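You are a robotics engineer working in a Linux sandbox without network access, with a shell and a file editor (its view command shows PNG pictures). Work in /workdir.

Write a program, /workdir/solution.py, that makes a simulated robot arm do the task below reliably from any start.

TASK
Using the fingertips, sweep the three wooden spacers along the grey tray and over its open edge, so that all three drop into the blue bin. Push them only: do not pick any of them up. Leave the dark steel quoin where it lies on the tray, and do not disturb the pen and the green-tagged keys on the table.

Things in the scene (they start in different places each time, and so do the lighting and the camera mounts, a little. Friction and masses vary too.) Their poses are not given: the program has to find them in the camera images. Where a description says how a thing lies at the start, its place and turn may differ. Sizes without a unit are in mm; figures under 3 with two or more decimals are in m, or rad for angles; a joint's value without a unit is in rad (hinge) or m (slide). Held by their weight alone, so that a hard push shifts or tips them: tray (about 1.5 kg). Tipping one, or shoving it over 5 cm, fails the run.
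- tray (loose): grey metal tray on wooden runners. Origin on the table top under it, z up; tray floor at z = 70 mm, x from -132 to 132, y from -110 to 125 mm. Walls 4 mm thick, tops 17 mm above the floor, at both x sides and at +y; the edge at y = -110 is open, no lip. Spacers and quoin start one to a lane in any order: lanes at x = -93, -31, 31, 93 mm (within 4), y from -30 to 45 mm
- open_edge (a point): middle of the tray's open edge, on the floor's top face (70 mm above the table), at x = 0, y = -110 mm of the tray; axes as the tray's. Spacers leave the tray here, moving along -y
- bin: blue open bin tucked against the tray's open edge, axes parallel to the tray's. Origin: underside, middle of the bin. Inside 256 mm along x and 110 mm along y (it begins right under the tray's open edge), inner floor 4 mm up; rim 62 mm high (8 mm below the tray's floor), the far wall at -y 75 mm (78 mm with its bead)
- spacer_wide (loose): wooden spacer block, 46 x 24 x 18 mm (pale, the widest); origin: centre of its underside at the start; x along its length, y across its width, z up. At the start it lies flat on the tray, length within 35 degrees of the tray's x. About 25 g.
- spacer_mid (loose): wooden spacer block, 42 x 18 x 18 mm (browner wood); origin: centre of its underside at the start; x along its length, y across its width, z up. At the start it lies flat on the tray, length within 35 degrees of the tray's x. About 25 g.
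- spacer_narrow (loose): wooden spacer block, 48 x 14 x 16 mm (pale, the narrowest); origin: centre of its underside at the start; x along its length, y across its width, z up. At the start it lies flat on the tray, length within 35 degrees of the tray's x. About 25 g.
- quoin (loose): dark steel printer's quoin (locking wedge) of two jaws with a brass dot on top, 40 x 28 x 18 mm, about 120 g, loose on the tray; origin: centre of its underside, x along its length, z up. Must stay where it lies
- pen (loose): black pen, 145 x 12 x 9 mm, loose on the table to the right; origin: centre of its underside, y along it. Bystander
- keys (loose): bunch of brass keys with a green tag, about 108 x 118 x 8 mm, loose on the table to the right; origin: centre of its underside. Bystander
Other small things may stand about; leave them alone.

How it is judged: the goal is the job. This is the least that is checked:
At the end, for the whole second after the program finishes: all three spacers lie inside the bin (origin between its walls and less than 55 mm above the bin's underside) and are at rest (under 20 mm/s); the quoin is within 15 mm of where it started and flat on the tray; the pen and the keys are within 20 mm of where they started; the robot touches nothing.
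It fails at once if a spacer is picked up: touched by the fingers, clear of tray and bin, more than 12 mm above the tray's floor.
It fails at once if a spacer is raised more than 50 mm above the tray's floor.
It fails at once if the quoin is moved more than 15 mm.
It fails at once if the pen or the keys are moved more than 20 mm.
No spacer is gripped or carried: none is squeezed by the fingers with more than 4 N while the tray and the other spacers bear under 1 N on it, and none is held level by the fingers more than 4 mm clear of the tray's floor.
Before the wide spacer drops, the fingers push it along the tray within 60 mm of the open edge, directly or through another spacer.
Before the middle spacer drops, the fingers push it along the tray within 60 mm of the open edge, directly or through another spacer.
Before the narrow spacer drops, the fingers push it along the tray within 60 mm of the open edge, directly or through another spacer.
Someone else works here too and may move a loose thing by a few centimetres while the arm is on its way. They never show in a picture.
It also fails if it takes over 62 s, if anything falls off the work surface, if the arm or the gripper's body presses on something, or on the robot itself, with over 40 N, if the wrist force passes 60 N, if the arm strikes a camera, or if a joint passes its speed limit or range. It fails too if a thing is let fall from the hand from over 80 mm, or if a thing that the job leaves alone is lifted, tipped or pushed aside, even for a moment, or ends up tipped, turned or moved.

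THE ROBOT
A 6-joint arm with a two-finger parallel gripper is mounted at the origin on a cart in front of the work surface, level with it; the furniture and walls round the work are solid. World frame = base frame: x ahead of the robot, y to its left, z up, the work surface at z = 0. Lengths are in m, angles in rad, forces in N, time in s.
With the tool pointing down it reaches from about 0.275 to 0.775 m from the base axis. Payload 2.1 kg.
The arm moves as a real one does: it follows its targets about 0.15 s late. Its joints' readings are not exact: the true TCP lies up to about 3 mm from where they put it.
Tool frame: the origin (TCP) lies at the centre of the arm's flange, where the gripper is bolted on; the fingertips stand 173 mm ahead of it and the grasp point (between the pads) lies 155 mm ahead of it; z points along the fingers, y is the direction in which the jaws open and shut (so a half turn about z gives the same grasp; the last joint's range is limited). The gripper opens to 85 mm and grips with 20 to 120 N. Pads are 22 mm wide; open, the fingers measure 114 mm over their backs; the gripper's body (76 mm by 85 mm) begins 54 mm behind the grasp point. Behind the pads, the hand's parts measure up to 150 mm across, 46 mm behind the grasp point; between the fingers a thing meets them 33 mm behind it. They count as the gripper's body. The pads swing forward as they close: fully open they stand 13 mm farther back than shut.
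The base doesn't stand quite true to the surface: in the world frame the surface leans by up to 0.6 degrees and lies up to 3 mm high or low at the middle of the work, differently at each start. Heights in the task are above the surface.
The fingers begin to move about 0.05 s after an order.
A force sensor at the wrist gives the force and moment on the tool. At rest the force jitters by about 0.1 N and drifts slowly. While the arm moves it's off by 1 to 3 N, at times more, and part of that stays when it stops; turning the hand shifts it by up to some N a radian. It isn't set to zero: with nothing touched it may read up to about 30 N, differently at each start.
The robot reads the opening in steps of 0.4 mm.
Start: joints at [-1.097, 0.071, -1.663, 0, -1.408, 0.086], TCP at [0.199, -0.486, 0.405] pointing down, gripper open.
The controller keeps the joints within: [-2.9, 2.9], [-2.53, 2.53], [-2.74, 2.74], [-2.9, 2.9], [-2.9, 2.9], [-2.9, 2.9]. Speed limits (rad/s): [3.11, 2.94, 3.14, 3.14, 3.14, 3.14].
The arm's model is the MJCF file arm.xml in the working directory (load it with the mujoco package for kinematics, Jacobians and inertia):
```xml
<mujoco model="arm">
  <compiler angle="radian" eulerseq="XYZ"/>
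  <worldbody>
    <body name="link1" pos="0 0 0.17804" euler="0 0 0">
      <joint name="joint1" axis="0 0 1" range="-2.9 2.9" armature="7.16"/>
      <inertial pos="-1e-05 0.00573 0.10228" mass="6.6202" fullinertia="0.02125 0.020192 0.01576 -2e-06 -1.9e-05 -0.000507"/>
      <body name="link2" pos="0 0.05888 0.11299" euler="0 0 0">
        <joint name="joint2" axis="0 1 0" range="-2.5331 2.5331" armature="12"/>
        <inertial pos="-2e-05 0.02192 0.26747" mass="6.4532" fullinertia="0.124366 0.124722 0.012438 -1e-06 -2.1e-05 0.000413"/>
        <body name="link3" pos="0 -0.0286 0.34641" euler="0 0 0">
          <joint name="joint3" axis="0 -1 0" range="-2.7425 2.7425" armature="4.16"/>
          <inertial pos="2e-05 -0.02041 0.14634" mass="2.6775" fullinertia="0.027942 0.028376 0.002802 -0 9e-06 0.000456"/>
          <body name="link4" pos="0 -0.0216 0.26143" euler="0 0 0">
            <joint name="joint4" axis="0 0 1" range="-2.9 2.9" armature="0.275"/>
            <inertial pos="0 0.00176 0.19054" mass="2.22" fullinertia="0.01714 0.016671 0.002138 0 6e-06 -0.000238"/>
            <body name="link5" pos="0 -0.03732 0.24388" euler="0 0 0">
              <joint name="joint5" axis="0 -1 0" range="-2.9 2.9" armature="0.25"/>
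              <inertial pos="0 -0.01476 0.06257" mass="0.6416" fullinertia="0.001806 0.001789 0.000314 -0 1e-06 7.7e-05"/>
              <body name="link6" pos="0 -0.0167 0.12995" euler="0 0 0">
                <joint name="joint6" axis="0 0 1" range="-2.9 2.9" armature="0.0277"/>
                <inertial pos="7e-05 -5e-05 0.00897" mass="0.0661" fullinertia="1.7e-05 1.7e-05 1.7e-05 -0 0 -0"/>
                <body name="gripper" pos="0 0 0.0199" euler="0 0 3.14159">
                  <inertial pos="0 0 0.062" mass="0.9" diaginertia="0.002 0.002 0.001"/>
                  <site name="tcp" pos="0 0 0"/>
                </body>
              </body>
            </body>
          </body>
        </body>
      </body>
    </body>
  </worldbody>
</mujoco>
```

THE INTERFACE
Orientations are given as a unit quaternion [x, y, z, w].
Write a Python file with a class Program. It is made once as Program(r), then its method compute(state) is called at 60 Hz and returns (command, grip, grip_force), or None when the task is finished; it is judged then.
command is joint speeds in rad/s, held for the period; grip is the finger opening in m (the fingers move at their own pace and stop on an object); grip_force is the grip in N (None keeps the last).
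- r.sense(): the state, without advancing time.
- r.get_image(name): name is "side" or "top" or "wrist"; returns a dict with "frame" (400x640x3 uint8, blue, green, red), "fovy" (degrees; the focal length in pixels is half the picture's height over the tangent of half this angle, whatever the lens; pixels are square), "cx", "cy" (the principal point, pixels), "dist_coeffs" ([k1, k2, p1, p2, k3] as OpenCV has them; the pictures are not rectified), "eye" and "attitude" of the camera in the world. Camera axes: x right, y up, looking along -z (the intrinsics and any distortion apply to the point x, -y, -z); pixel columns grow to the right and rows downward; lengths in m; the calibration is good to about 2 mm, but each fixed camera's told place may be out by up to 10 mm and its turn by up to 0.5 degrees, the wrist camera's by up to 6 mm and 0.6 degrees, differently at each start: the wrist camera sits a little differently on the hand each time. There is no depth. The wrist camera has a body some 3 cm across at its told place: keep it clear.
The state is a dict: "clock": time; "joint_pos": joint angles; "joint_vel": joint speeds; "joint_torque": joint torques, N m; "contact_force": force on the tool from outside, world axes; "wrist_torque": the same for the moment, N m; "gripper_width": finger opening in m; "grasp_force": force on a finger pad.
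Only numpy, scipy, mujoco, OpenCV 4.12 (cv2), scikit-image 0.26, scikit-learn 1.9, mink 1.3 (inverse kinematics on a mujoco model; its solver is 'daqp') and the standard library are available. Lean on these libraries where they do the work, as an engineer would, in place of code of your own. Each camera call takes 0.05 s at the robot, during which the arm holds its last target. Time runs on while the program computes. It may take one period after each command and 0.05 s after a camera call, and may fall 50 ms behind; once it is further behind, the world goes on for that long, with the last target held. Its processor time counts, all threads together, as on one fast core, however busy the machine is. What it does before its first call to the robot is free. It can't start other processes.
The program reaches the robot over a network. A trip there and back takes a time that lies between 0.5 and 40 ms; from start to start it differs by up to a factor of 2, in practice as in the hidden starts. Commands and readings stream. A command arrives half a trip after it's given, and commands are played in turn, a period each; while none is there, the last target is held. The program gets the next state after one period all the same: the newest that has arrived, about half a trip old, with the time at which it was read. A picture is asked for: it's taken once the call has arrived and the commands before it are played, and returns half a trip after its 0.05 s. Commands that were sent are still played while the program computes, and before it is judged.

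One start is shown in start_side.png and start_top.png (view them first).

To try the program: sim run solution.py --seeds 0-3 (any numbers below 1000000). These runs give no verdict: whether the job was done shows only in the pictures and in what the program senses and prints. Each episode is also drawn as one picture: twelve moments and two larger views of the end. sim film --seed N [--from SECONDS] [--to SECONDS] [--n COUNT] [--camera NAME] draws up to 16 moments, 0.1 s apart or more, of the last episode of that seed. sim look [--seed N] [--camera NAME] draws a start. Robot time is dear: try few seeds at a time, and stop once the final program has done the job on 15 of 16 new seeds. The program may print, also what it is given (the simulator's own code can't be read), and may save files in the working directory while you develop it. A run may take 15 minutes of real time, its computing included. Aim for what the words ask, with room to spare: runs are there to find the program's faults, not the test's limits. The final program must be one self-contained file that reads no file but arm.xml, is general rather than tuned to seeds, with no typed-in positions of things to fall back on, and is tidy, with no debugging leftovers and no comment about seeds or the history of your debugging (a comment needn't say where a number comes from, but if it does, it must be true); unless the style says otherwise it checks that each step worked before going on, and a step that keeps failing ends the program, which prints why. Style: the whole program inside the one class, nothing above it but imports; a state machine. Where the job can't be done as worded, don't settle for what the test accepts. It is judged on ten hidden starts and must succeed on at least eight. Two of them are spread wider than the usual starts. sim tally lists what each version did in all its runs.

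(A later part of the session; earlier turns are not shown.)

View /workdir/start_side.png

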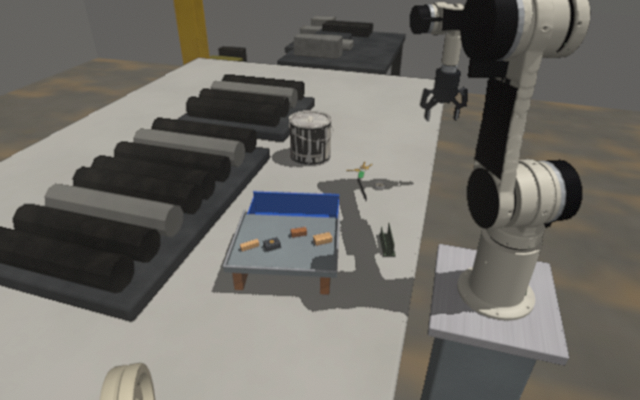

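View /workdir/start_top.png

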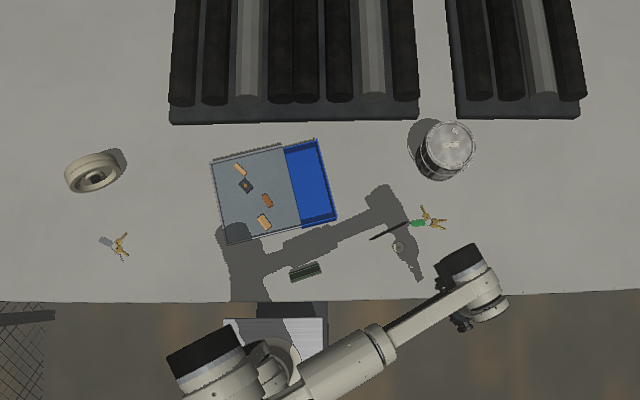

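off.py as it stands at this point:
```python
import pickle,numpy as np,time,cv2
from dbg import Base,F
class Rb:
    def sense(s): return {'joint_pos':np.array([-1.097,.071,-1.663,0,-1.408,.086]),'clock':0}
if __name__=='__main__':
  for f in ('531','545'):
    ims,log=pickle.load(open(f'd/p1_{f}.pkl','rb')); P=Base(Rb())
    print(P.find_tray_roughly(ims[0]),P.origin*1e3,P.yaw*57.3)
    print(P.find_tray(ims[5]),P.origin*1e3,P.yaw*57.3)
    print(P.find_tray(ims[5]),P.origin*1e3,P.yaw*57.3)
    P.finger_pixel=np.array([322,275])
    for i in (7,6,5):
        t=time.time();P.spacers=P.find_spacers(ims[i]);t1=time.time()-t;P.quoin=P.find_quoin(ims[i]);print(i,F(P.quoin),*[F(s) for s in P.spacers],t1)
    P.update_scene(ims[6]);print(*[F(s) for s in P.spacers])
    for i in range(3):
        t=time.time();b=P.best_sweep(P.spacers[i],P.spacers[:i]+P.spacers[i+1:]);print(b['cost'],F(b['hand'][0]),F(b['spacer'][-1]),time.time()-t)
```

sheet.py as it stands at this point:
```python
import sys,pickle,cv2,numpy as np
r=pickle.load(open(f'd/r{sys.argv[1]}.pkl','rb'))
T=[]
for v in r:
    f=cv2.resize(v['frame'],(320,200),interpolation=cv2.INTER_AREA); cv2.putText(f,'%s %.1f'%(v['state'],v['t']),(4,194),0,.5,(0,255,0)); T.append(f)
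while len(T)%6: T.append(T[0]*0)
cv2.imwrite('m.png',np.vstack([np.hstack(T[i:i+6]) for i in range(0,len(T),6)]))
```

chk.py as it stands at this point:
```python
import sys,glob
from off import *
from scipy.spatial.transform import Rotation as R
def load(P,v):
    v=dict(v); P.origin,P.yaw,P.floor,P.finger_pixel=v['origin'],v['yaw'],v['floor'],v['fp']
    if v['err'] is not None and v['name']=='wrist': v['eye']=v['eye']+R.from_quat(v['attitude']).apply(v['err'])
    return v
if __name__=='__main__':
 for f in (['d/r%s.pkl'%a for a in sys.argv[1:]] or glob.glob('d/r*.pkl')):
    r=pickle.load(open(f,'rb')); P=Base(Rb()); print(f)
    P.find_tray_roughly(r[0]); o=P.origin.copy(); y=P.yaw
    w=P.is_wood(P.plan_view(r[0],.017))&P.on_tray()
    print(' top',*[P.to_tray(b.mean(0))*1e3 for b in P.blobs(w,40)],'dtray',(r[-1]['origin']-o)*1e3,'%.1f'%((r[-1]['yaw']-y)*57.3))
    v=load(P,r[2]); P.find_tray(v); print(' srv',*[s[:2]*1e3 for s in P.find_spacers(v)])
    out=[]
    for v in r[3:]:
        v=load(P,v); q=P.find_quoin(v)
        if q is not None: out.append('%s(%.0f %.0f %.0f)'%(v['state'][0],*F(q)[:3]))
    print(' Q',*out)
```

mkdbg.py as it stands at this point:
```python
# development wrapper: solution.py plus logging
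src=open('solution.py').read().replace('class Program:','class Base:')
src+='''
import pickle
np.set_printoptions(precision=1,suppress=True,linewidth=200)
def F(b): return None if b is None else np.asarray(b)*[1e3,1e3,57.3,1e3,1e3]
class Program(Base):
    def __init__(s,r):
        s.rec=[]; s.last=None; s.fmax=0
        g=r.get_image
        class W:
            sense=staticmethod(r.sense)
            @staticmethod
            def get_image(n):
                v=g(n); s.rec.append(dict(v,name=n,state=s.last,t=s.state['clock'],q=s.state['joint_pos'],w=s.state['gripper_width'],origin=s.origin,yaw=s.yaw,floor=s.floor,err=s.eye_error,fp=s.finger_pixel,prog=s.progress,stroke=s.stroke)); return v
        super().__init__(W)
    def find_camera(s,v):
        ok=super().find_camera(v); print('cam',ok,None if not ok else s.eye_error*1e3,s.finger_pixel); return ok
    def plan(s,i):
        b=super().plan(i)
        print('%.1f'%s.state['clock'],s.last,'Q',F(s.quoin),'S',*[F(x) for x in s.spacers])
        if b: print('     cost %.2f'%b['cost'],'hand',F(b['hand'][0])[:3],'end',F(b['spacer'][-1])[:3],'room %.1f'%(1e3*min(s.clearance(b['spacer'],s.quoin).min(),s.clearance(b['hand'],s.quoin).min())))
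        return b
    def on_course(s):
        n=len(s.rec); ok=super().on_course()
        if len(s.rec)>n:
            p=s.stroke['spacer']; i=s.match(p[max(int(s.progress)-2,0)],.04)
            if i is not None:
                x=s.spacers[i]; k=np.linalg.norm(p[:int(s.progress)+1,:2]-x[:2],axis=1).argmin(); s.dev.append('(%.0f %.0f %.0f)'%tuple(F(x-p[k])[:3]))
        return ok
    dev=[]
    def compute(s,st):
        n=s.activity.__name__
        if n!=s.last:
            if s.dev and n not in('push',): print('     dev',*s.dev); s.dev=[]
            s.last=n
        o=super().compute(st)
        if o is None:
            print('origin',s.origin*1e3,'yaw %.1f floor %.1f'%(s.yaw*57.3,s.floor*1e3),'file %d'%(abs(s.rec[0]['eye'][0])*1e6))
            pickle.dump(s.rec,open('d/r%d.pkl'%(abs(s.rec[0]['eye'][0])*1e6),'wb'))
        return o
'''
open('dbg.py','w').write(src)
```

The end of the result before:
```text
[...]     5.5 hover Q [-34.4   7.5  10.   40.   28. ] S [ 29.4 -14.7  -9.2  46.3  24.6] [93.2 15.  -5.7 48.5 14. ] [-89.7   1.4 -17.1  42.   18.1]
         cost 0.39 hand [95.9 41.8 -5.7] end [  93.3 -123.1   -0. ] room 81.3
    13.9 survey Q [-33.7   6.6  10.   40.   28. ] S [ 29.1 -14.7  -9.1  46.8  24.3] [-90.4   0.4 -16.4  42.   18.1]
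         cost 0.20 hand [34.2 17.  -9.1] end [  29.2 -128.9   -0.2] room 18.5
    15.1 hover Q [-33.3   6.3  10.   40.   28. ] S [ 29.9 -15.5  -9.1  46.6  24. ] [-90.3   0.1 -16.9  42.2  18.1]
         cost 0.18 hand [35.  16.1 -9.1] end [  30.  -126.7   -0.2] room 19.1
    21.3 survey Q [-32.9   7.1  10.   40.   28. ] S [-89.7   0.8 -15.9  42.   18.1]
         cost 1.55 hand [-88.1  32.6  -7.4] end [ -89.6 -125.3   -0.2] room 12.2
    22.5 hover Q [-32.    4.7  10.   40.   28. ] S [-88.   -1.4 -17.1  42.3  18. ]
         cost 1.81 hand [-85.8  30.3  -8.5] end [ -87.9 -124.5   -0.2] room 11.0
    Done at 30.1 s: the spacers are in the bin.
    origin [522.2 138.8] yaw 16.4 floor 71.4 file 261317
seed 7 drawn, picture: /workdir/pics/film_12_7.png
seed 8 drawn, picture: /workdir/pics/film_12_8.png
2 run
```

```bash
cd /workdir; python - <<'E'
from off import *
import dbg2
class R2(Rb):
    get_image=None
for name,o,y,Q,S in [(6,[.573,.17],4.9,[-88.4,16.9,-4,40,28],[[-29.1,-21.1,-11.6,46,24],[27.4,43,20,48,14]]),(1,[.553,.046],21,[89,-1,-16,40,28],[[-94.4,.4,-5.7,46,24],[29.3,27.9,2.9,42,18]])]:
    P=dbg2.Program(R2()); k=np.array([1e3,1e3,57.3,1e3,1e3]); P.origin=np.array(o);P.yaw=y/57.3;P.quoin=Q/k;P.spacers=[s/k for s in S]; P.last='hover'
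    for n in range(2):
        b=P.plan(range(2)); P.spacers[P.match(b['spacer'][0],.01)]=b['spacer'][-1]
E
```

```text
0.0 hover Q [-88.4  16.9  -4.   40.   28. ] S [-29.1 -21.1 -11.6  46.   24. ] [27.4 43.  20.  48.  14. ]
     cost 0.27 hand [18.2 68.4 20. ] end [  40.3 -123.8    0.3] room 69.8
  FORCED 4.162918872694078 [ 67.8  57.7 -70.   29.   22. ] [ -0.8  32.7 -70.   14.   48. ] 3.141592653589793
0.0 hover Q [-88.4  16.9  -4.   40.   28. ] S [-29.1 -21.1 -11.6  46.   24. ] [ -0.8  32.7 -70.   14.   48. ]
     cost 0.94 hand [-13.7  58.9  28.6] end [  53.5 -123.5    1.5] room 37.5
  FORCED 4.872788078552988 [-37.4  19.4 110.   29.   22. ] [ 35.9  46.1 110.   14.   48. ] 0.0
0.0 hover Q [ 89.  -1. -16.  40.  28.] S [-94.4   0.4  -5.7  46.   24. ] [29.3 27.9  2.9 42.  18. ]
     cost 0.15 hand [-91.2  32.2  -5.7] end [ -88.5 -128.5    0.3] room 132.1
0.0 hover Q [ 89.  -1. -16.  40.  28.] S [ -88.5 -128.5    0.3   46.    24. ] [29.3 27.9  2.9 42.  18. ]
     cost 0.06 hand [-88.7 -96.5   0.3] end [ -88.5 -128.5    0.3] room 132.5
```

```bash
cd /workdir; sim run dbg2.py --seeds 6; python sheet.py 273647
```

View /workdir/m.png

```text
seed 6: ran (47.64 s, 0.67 s of it while the program computed)
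  peaks (forces smoothed over 0.04 s; joint_speed as a share of its limit): {'wrist_N': 7.09, 'joint_speed': 0.62}
  printed:
    cam True [-1.3  3.4 -1.2] [328.5 272. ]
    4.3 survey Q [-91.1  19.9  -4.   40.   28. ] S [-30.3 -18.9 -11.3  46.1  24. ] [ 91.2 -12.7  23.8  42.   18. ] [27.4 46.5 19.7 48.  14. ]
         cost 0.19 hand [79.6 13.9 23.8] end [  91.1 -124.3    0.4] room 125.6
    5.6 hover Q [-91.1  19.9  -4.   40.   28. ] S [-34.2 -19.8 -11.3  46.7  24.7] [ 89.2 -13.2  24.   42.8  18. ] [27.4 46.5 19.7 48.  14. ]
         cost 0.17 hand [77.4 13.3 24. ] end [  89.  -124.9    0.4] room 123.5
    13.1 survey Q [-89.6  18.   -4.   40.   28. ] S [-29.9 -20.2 -11.3  46.   24. ] [27.1 44.3 19.9 48.  14. ]
         cost 0.26 hand [17.9 69.7 19.9] end [  39.9 -122.5    0.3] room 70.7
      FORCED 4.115094376494264 [ 67.5  58.9 -70.1  29.   22. ] [ -1.2  34.1 -70.1  14.   48. ] 3.141592653589793
    15.3 hover Q [-89.6  18.   -4.   40.   28. ] S [-29.9 -20.2 -11.3  46.   24. ] [27.1 44.3 19.9 48.  14. ]
         cost 0.26 hand [17.9 69.7 19.9] end [  39.9 -122.5    0.3] room 70.7
      FORCED 4.115094376494264 [ 67.5  58.9 -70.1  29.   22. ] [ -1.2  34.1 -70.1  14.   48. ] 3.141592653589793
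    21.1 survey Q [-89.2  18.1  -4.   40.   28. ] S [-29.5 -20.3 -11.6  46.   24. ] [ 0.1 33.5 20.  48.  14. ]
         cost 0.88 hand [-12.8  59.6  28.6] end [  54.3 -122.7    1.5] room 39.1
      FORCED 4.738357717526346 [-36.6  20.1 110.   29.   22. ] [ 36.7  46.8 110.   14.   48. ] 0.0
    23.4 hover Q [-89.2  18.1  -4.   40.   28. ] S [ 0.9 33.2 20.  48.  14.1] [-29.5 -20.3 -11.6  46.   24. ]
         cost 0.86 hand [-12.   59.4  28.6] end [  55.1 -123.     1.6] room 39.9
      FORCED 4.716393600905092 [-35.8  19.9 110.   29.   22. ] [ 37.5  46.5 110.   14.1  48. ] 0.0
    29.5 survey Q [-89.6  18.3  -6.   40.   28. ] S [-29.9 -20.1 -11.9  46.   24. ] [37.1 48.  20.6 48.  14. ]
         cost 0.16 hand [-23.3  11.2 -11.9] end [ -29.8 -128.3   -0.3] room 22.0
    30.7 hover Q [-89.6  17.5  -6.   40.   28. ] S [-29.4 -21.3 -11.7  46.3  24. ] [37.1 48.  20.6 48.  14. ]
         cost 0.15 hand [-23.   10.  -11.7] end [ -29.3 -126.5   -0.3] room 22.3
    36.8 survey Q [-89.6  18.   -4.   40.   28. ] S [36.8 47.6 20.6 48.  14. ]
         cost 0.11 hand [27.4 72.8 20.6] end [  36.8 -123.8    0. ] room 79.6
    38.0 hover Q [-90.5  16.4  -4.   40.   28. ] S [37.  46.  20.6 48.  14. ]
         cost 0.11 hand [27.5 71.3 20.6] end [  37.  -122.4    0.1] room 80.7
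    Done at 46.3 s: the spacers are in the bin.
    origin [574.4 165.3] yaw 4.8 floor 74.4 file 273647
seed 6 drawn, picture: /workdir/pics/film_13_6.png
1 run
```

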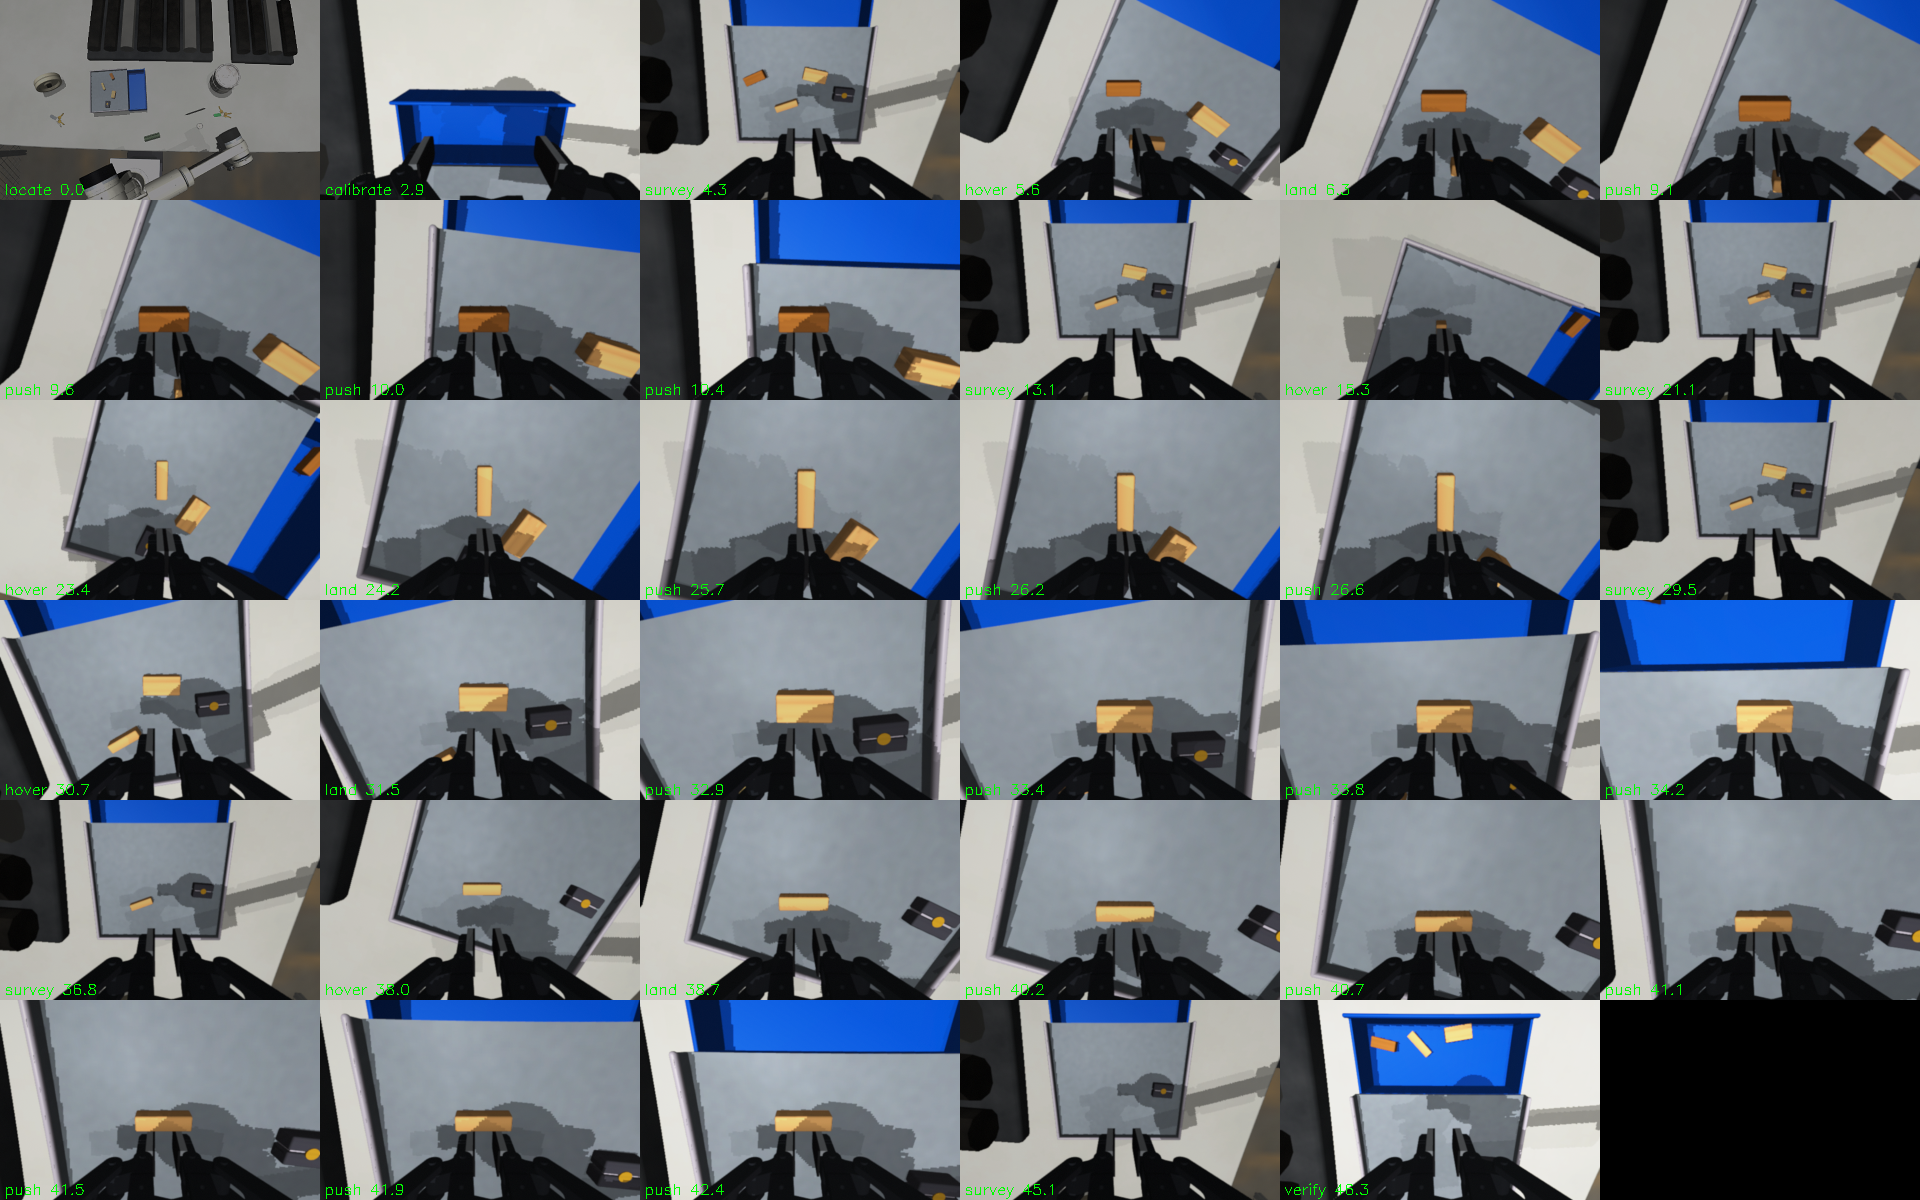

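```bash
cd /workdir; for s in $(seq 500 529); do sim look --seed $s --camera top; done | awk '{print $2}' > looks.txt; python - <<'E'
from off import *
v0=pickle.load(open('d/p0.pkl','rb'))['top']; T=[]
for f in open('looks.txt').read().split():
    v=dict(v0,frame=cv2.imread(f)); P=Base(Rb()); ok=P.find_tray_roughly(v)
    def w(): return cv2.erode((P.is_wood(P.plan_view(v,.017))&P.on_tray()).astype(np.uint8),np.ones((7,7))).sum()
    a=w(); o,y=P.origin.copy(),P.yaw; P.origin=P.to_world([0,-.33]); P.yaw+=np.pi
    print(ok,o*1e3,'%.0f'%(y*57.3),a,w(),end=' | '); T.append(v['frame'][100:320,160:480])
cv2.imwrite('m.png',np.vstack([np.hstack(T[i:i+6]) for i in range(0,30,6)]))
E
awk 'length>100{print FNR": "length}' solution.py
```

View /workdir/m.png

```text
True [592.2  90.6] 6 1185 0 | True [563.9  -1.8] 10 1349 0 | True [589.  145.8] 8 1376 0 | True [616.6 118.5] 10 1392 0 | True [535.6  31. ] 16 1357 0 | True [537.2 229.3] 23 1515 0 | True [592.8  74. ] 10 1522 0 | True [577.1  63.5] 9 1375 0 | True [522.7 115.7] -2 1336 0 | True [527.6 170. ] 13 1656 0 | True [521.7  17.1] 7 1216 0 | True [538.   -9.1] 20 1317 0 | True [503.1 216.4] 2 1331 0 | True [623.9  24.2] 6 1338 0 | True [493.2 217.8] 7 1179 0 | True [497.7  27.8] 22 1412 0 | True [467.    4.2] 8 1459 0 | True [614.4  99.1] -1 1591 0 | True [554.  217.9] 15 1427 0 | True [510.   79.4] 12 1355 0 | True [539.8  26.9] 4 1423 0 | True [551.3 -19.6] -2 1081 0 | True [558.9  69. ] 2 1332 0 | True [596.   83.4] 12 1218 0 | True [596.   76.6] 0 1308 0 | True [591.7 -12.7] -3 1388 7 | True [602.3 -23. ] 19 1011 0 | True [524.8 101. ] 9 1436 0 | True [621.5 -19.7] -1 1510 0 | True [539.  160.1] 3 1479 0 | 388: 101
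405: 103
438: 102
442: 102
583: 101
587: 104
600: 102
628: 101
634: 102
654: 105
656: 102
664: 102
```

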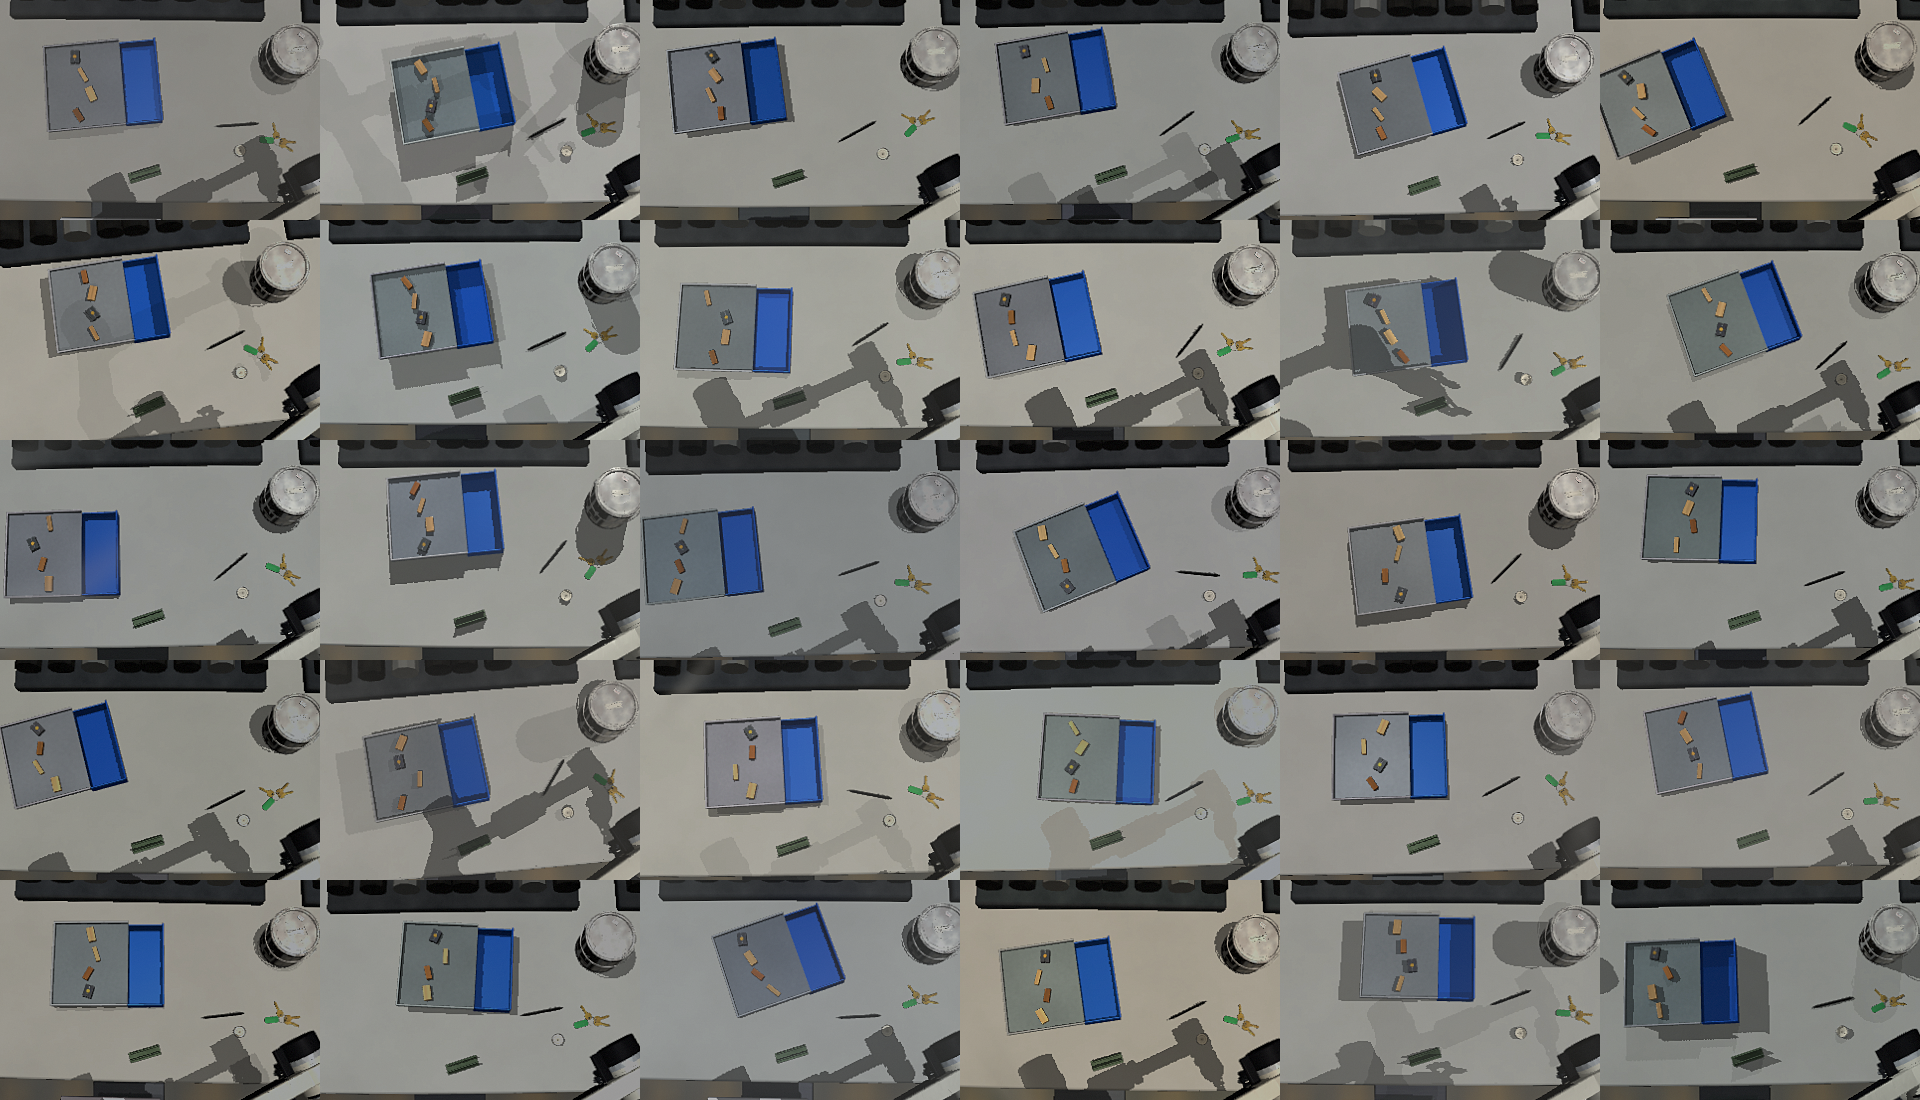

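```bash
cd /workdir; python - <<'E'
s=open('mkdbg.py').read()
s=s.replace("n=len(s.rec); ok=super().on_course()","n=len(s.rec); fs=s.find_spacers; keep=[]\n        s.find_spacers=lambda v:(keep.extend(fs(v)),list(keep))[1]\n        ok=super().on_course(); del s.find_spacers; s.spacers=keep or s.spacers")
open('mkdbg.py','w').write(s)
E
python mkdbg.py; for s in 519 526 514; do sim run dbg.py --seeds $s; done
```

```text
seed 519: ran (31.28 s, 0.23 s of it while the program computed)
  peaks (forces smoothed over 0.04 s; joint_speed as a share of its limit): {'wrist_N': 10.63, 'joint_speed': 0.37}
  printed:
    cam True [-2.9  2.   4.5] [331.5 266. ]
    3.9 survey Q [32.7 30.8  0.  40.  28. ] S [ 94.2  13.3 -32.5  47.6  24. ] [-96.2  44.6 -22.8  42.5  18. ] [-33.2 -23.3 -10.5  48.3  14. ]
         cost 0.21 hand [-28.3   3.3 -10.5] end [ -33.2 -122.4   -0.2] room 16.9
    5.1 hover Q [32.7 30.8  0.  40.  28. ] S [ 96.4  13.5 -32.3  46.6  24.5] [-95.4  45.9 -22.8  43.3  18. ] [-31.9 -23.1 -10.5  48.8  14. ]
         cost 0.26 hand [-29.8   5.9  -1.9] end [ -31.8 -123.    -0.2] room 19.6
         dev (0 0 -0) (1 -2 -0) (1 -1 1) (0 -1 1) (0 -1 1)
    12.3 survey Q [32.2 28.5  2.  40.  28. ] S [ 92.5  11.3 -32.5  46.4  24. ] [-94.8  42.3 -22.9  42.   18. ]
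         cost 0.24 hand [-83.5  69.  -22.9] end [ -88.8 -123.2    0.1] room 75.8
    13.6 hover Q [32.2 27.5  2.  40.  28. ] S [ 91.8  10.2 -32.5  46.   24. ] [-93.8  40.8 -23.2  42.4  18. ]
         cost 0.22 hand [-82.3  67.4 -23.2] end [ -87.8 -124.8    0.1] room 74.4
         dev (0 0 -0) (1 0 -0) (1 -1 2) (0 -0 -0) (0 -0 -0) (0 -1 -1) (1 -1 -1)
    20.7 survey Q [32.6 28.2  2.  40.  28. ] S [ 93.2  11.  -33.7  46.3  24. ]
         cost 1.46 hand [102.   49.2   0.7] end [  87.6 -128.6   -0.8] room 14.1
    22.0 hover Q [32.6 28.5  2.  40.  28. ] S [ 93.5  10.9 -32.   46.   24.1]
         cost 1.35 hand [101.2  49.4   2.4] end [  87.8 -128.6   -0.7] room 14.4
         dev (0 -0 0) (1 -0 -0) (1 1 0) (1 -1 2) (1 -0 -0) (1 -1 -0)
    Done at 29.9 s: the spacers are in the bin.
    origin [528.2  71.6] yaw 6.7 floor 75.2 file 265284
seed 519 drawn, picture: /workdir/pics/film_14_519.png
1 run
seed 526: ran (32.72 s, 0.23 s of it while the program computed)
  peaks (forces smoothed over 0.04 s; joint_speed as a share of its limit): {'wrist_N': 11.5, 'joint_speed': 0.34}
  printed:
    cam True [-3.9  4.8  2.3] [334.  273.5]
    4.0 survey Q [ 95.   39.9 -12.   40.   28. ] S [27.5 33.5 15.6 46.  24. ] [-29.5  28.9  32.5  42.   18. ] [-92.7  -1.6  32.   48.   14. ]
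         cost 0.58 hand [-45.1  53.3  32.5] end [ -29.5 -125.     0.1] room 74.0
    5.3 hover Q [ 94.9  38.3 -12.   40.   28. ] S [26.9 32.1 14.9 46.  24. ] [-29.5  27.3  31.3  42.   18. ] [-92.4  -3.   32.   48.   14. ]
         cost 0.61 hand [-44.5  52.1  31.3] end [ -23.7 -123.3    0.4] room 74.2
         dev (0 -0 1) (-0 -0 1) (-0 -1 -1) (0 -0 -1) (0 -0 -0) (1 -1 -3) (0 -0 -1)
    14.3 survey Q [ 94.5  41.  -12.   40.   28. ] S [26.6 34.3 16.3 46.  24. ] [-93.9  -1.4  32.5  48.   14. ]
         cost 0.14 hand [17.7 65.  16.3] end [  26.6 -128.1    0.1] room 19.8
    15.5 hover Q [ 94.2  40.  -12.   40.   28. ] S [26.2 33.3 15.9 46.2 24. ] [-94.3  -2.3  32.   48.   14. ]
         cost 0.13 hand [17.4 64.1 15.9] end [  26.1 -126.1    0.1] room 19.9
         dev (0 -0 -1) (0 -0 -1) (0 -1 -1) (1 -0 -0) (1 0 -0) (0 -1 -1) (1 -0 -1)
    22.5 survey Q [ 94.6  40.3 -12.   40.   28. ] S [-93.7  -1.7  32.   48.   14. ]
         cost 0.95 hand [-98.8  32.5  -2.4] end [ -88.  -122.6    0.6] room 133.8
    23.7 hover Q [ 94.6  40.3 -12.   40.   28. ] S [-93.7  -3.8  32.3  48.   14. ]
         cost 0.95 hand [-98.9  30.3  -2.1] end [ -88.  -121.8    0.7] room 134.7
         dev (0 -1 -0) (0 -1 -0) (0 -1 -1) (1 -1 -1) (1 -1 -0) (1 1 -1)
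    Done at 31.4 s: the spacers are in the bin.
    origin [567.5 -16.8] yaw 19.4 floor 68.6 file 269974
seed 526 drawn, picture: /workdir/pics/film_15_526.png
1 run
seed 514: ran (32.82 s, 0.27 s of it while the program computed)
  peaks (forces smoothed over 0.04 s; joint_speed as a share of its limit): {'wrist_N': 11.38, 'joint_speed': 0.39}
  printed:
    cam True [ 0.  -2.5 -7.3] [326.  260.5]
    4.2 survey Q [26.7  6.5 26.  40.  28. ] S [-89.9  31.7 -22.9  46.   24. ] [-30.6  16.7  19.1  42.   18. ] [ 91.8  -3.8 -19.8  48.   14. ]
         cost 0.63 hand [-77.4  61.2 -22.9] end [ -89.8 -128.1   -0.2] room 66.5
    5.6 hover Q [24.1  5.6 26.  40.  28. ] S [-90.   30.4 -23.2  46.   24. ] [-31.5  15.   18.4  42.   18. ] [ 91.8  -3.8 -19.8  48.   14. ]
         cost 0.72 hand [-77.4  59.8 -23.2] end [ -95.8 -128.9   -0.4] room 66.6
         dev (0 -1 0) (0 -1 -0) (0 -0 1) (0 1 -0) (0 1 0) (0 -0 0) (0 0 2)
    14.8 survey Q [27.4  6.4 26.  40.  28. ] S [-29.6  16.7  17.7  42.   18. ] [ 92.8  -4.1 -20.2  48.   14. ]
         cost 0.72 hand [97.2 26.7 -3. ] end [  92.9 -123.2   -0.2] room 17.1
    16.1 hover Q [30.4  5.6 26.  40.  28. ] S [-28.3  14.9  18.4  35.4  15.2] [ 95.4  -5.1 -20.3  48.   14. ]
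         cost 0.94 hand [99.8 25.7 -3.1] end [  89.6 -123.7   -0.5] room 16.7
         dev (0 -1 0) (1 -1 -0) (1 0 -3) (1 1 0) (1 1 0) (1 0 -0)
    22.5 survey Q [26.3  6.7 26.  40.  28. ] S [-30.9  16.7  18.4  42.   18. ]
         cost 0.93 hand [-37.7  47.1   9.8] end [ -36.9 -125.5   -0. ] room 8.4
    23.6 hover Q [25.4  5.8 26.  40.  28. ] S [-31.2  15.5  18.4  42.   18. ]
         cost 1.04 hand [-37.9  45.8   9.8] end [ -37.1 -123.8   -0. ] room 7.9
         dev (0 -1 -1) (1 -1 0) (1 0 0) (2 0 0) (2 1 0) (3 -1 0)
    Done at 31.5 s: the spacers are in the bin.
    origin [506.1 200.9] yaw 6.0 floor 69.0 file 280121
seed 514 drawn, picture: /workdir/pics/film_16_514.png
1 run
```

```bash
cd /workdir; cat > marg.py <<'E'
from chk import *
T=[]
for f in sorted(glob.glob('d/r*.pkl')):
    r=pickle.load(open(f,'rb')); P=Base(Rb()); v=load(P,r[2]); P.find_tray(v)
    im=P.plan_view(v,.017).astype(float); c=(im[...,2]-im[...,0])/(im[...,2]+im[...,0]+1e-3)
    x,y=P.view_grid(); inner=(abs(x)<.125)&(y>-.1)&(y<.08)
    S=P.find_spacers(v); k=np.zeros((480,480),np.uint8)
    for s in S: cv2.fillConvexPoly(k,np.int32(cv2.boxPoints((s[:2]*1e3+240,s[3:]*1e3-6,s[2]*57.3))),1)
    b=r[1]['frame'][215:250,200:440].astype(float); cb=(b[...,0]-b[...,2])/(b[...,0]+b[...,2])
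    cal=r[1]['frame'].astype(float); cc=(cal[...,0]-cal[...,2])/(cal[...,0]+cal[...,2]+1e-3)
    print(f,'floor %.2f %.2f'%tuple(np.percentile(c[inner],[2,90])),'wood %.2f %.2f'%tuple(np.percentile(c[k>0],[1,50])),'blue %.2f %.2f'%tuple(np.percentile(cb,[1,50])))
    if f[3:9] in('265284','269974','280121'):
        h=[v for v in r if v['state']=='hover'][1]
        T.append(np.hstack([r[1]['frame'],r[2]['frame'],h['frame']]))
cv2.imwrite('m.png',np.vstack(T))
E
python marg.py
```

View /workdir/m.png

```text
d/r257991.pkl floor -0.03 -0.01 wood 0.31 0.36 blue 0.83 0.88
d/r261317.pkl floor 0.01 0.02 wood 0.34 0.46 blue 0.81 0.84
d/r265284.pkl floor -0.03 -0.01 wood 0.34 0.41 blue 0.76 0.85
d/r266380.pkl floor -0.06 -0.04 wood 0.38 0.41 blue 0.69 0.73
d/r269889.pkl floor -0.02 -0.01 wood 0.30 0.39 blue 0.75 0.81
d/r269974.pkl floor -0.09 -0.06 wood 0.34 0.38 blue 0.77 0.87
d/r273011.pkl floor -0.05 -0.02 wood 0.42 0.44 blue 0.82 0.89
d/r273647.pkl floor -0.07 -0.05 wood 0.31 0.37 blue 0.85 0.88
d/r280121.pkl floor -0.10 -0.07 wood 0.32 0.36 blue 0.73 0.84
d/r284455.pkl floor -0.07 -0.04 wood 0.36 0.39 blue 0.82 0.88
d/r290009.pkl floor -0.06 -0.04 wood 0.35 0.38 blue 0.68 0.88
d/r290291.pkl floor -0.05 -0.01 wood 0.37 0.39 blue 0.72 0.83
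```

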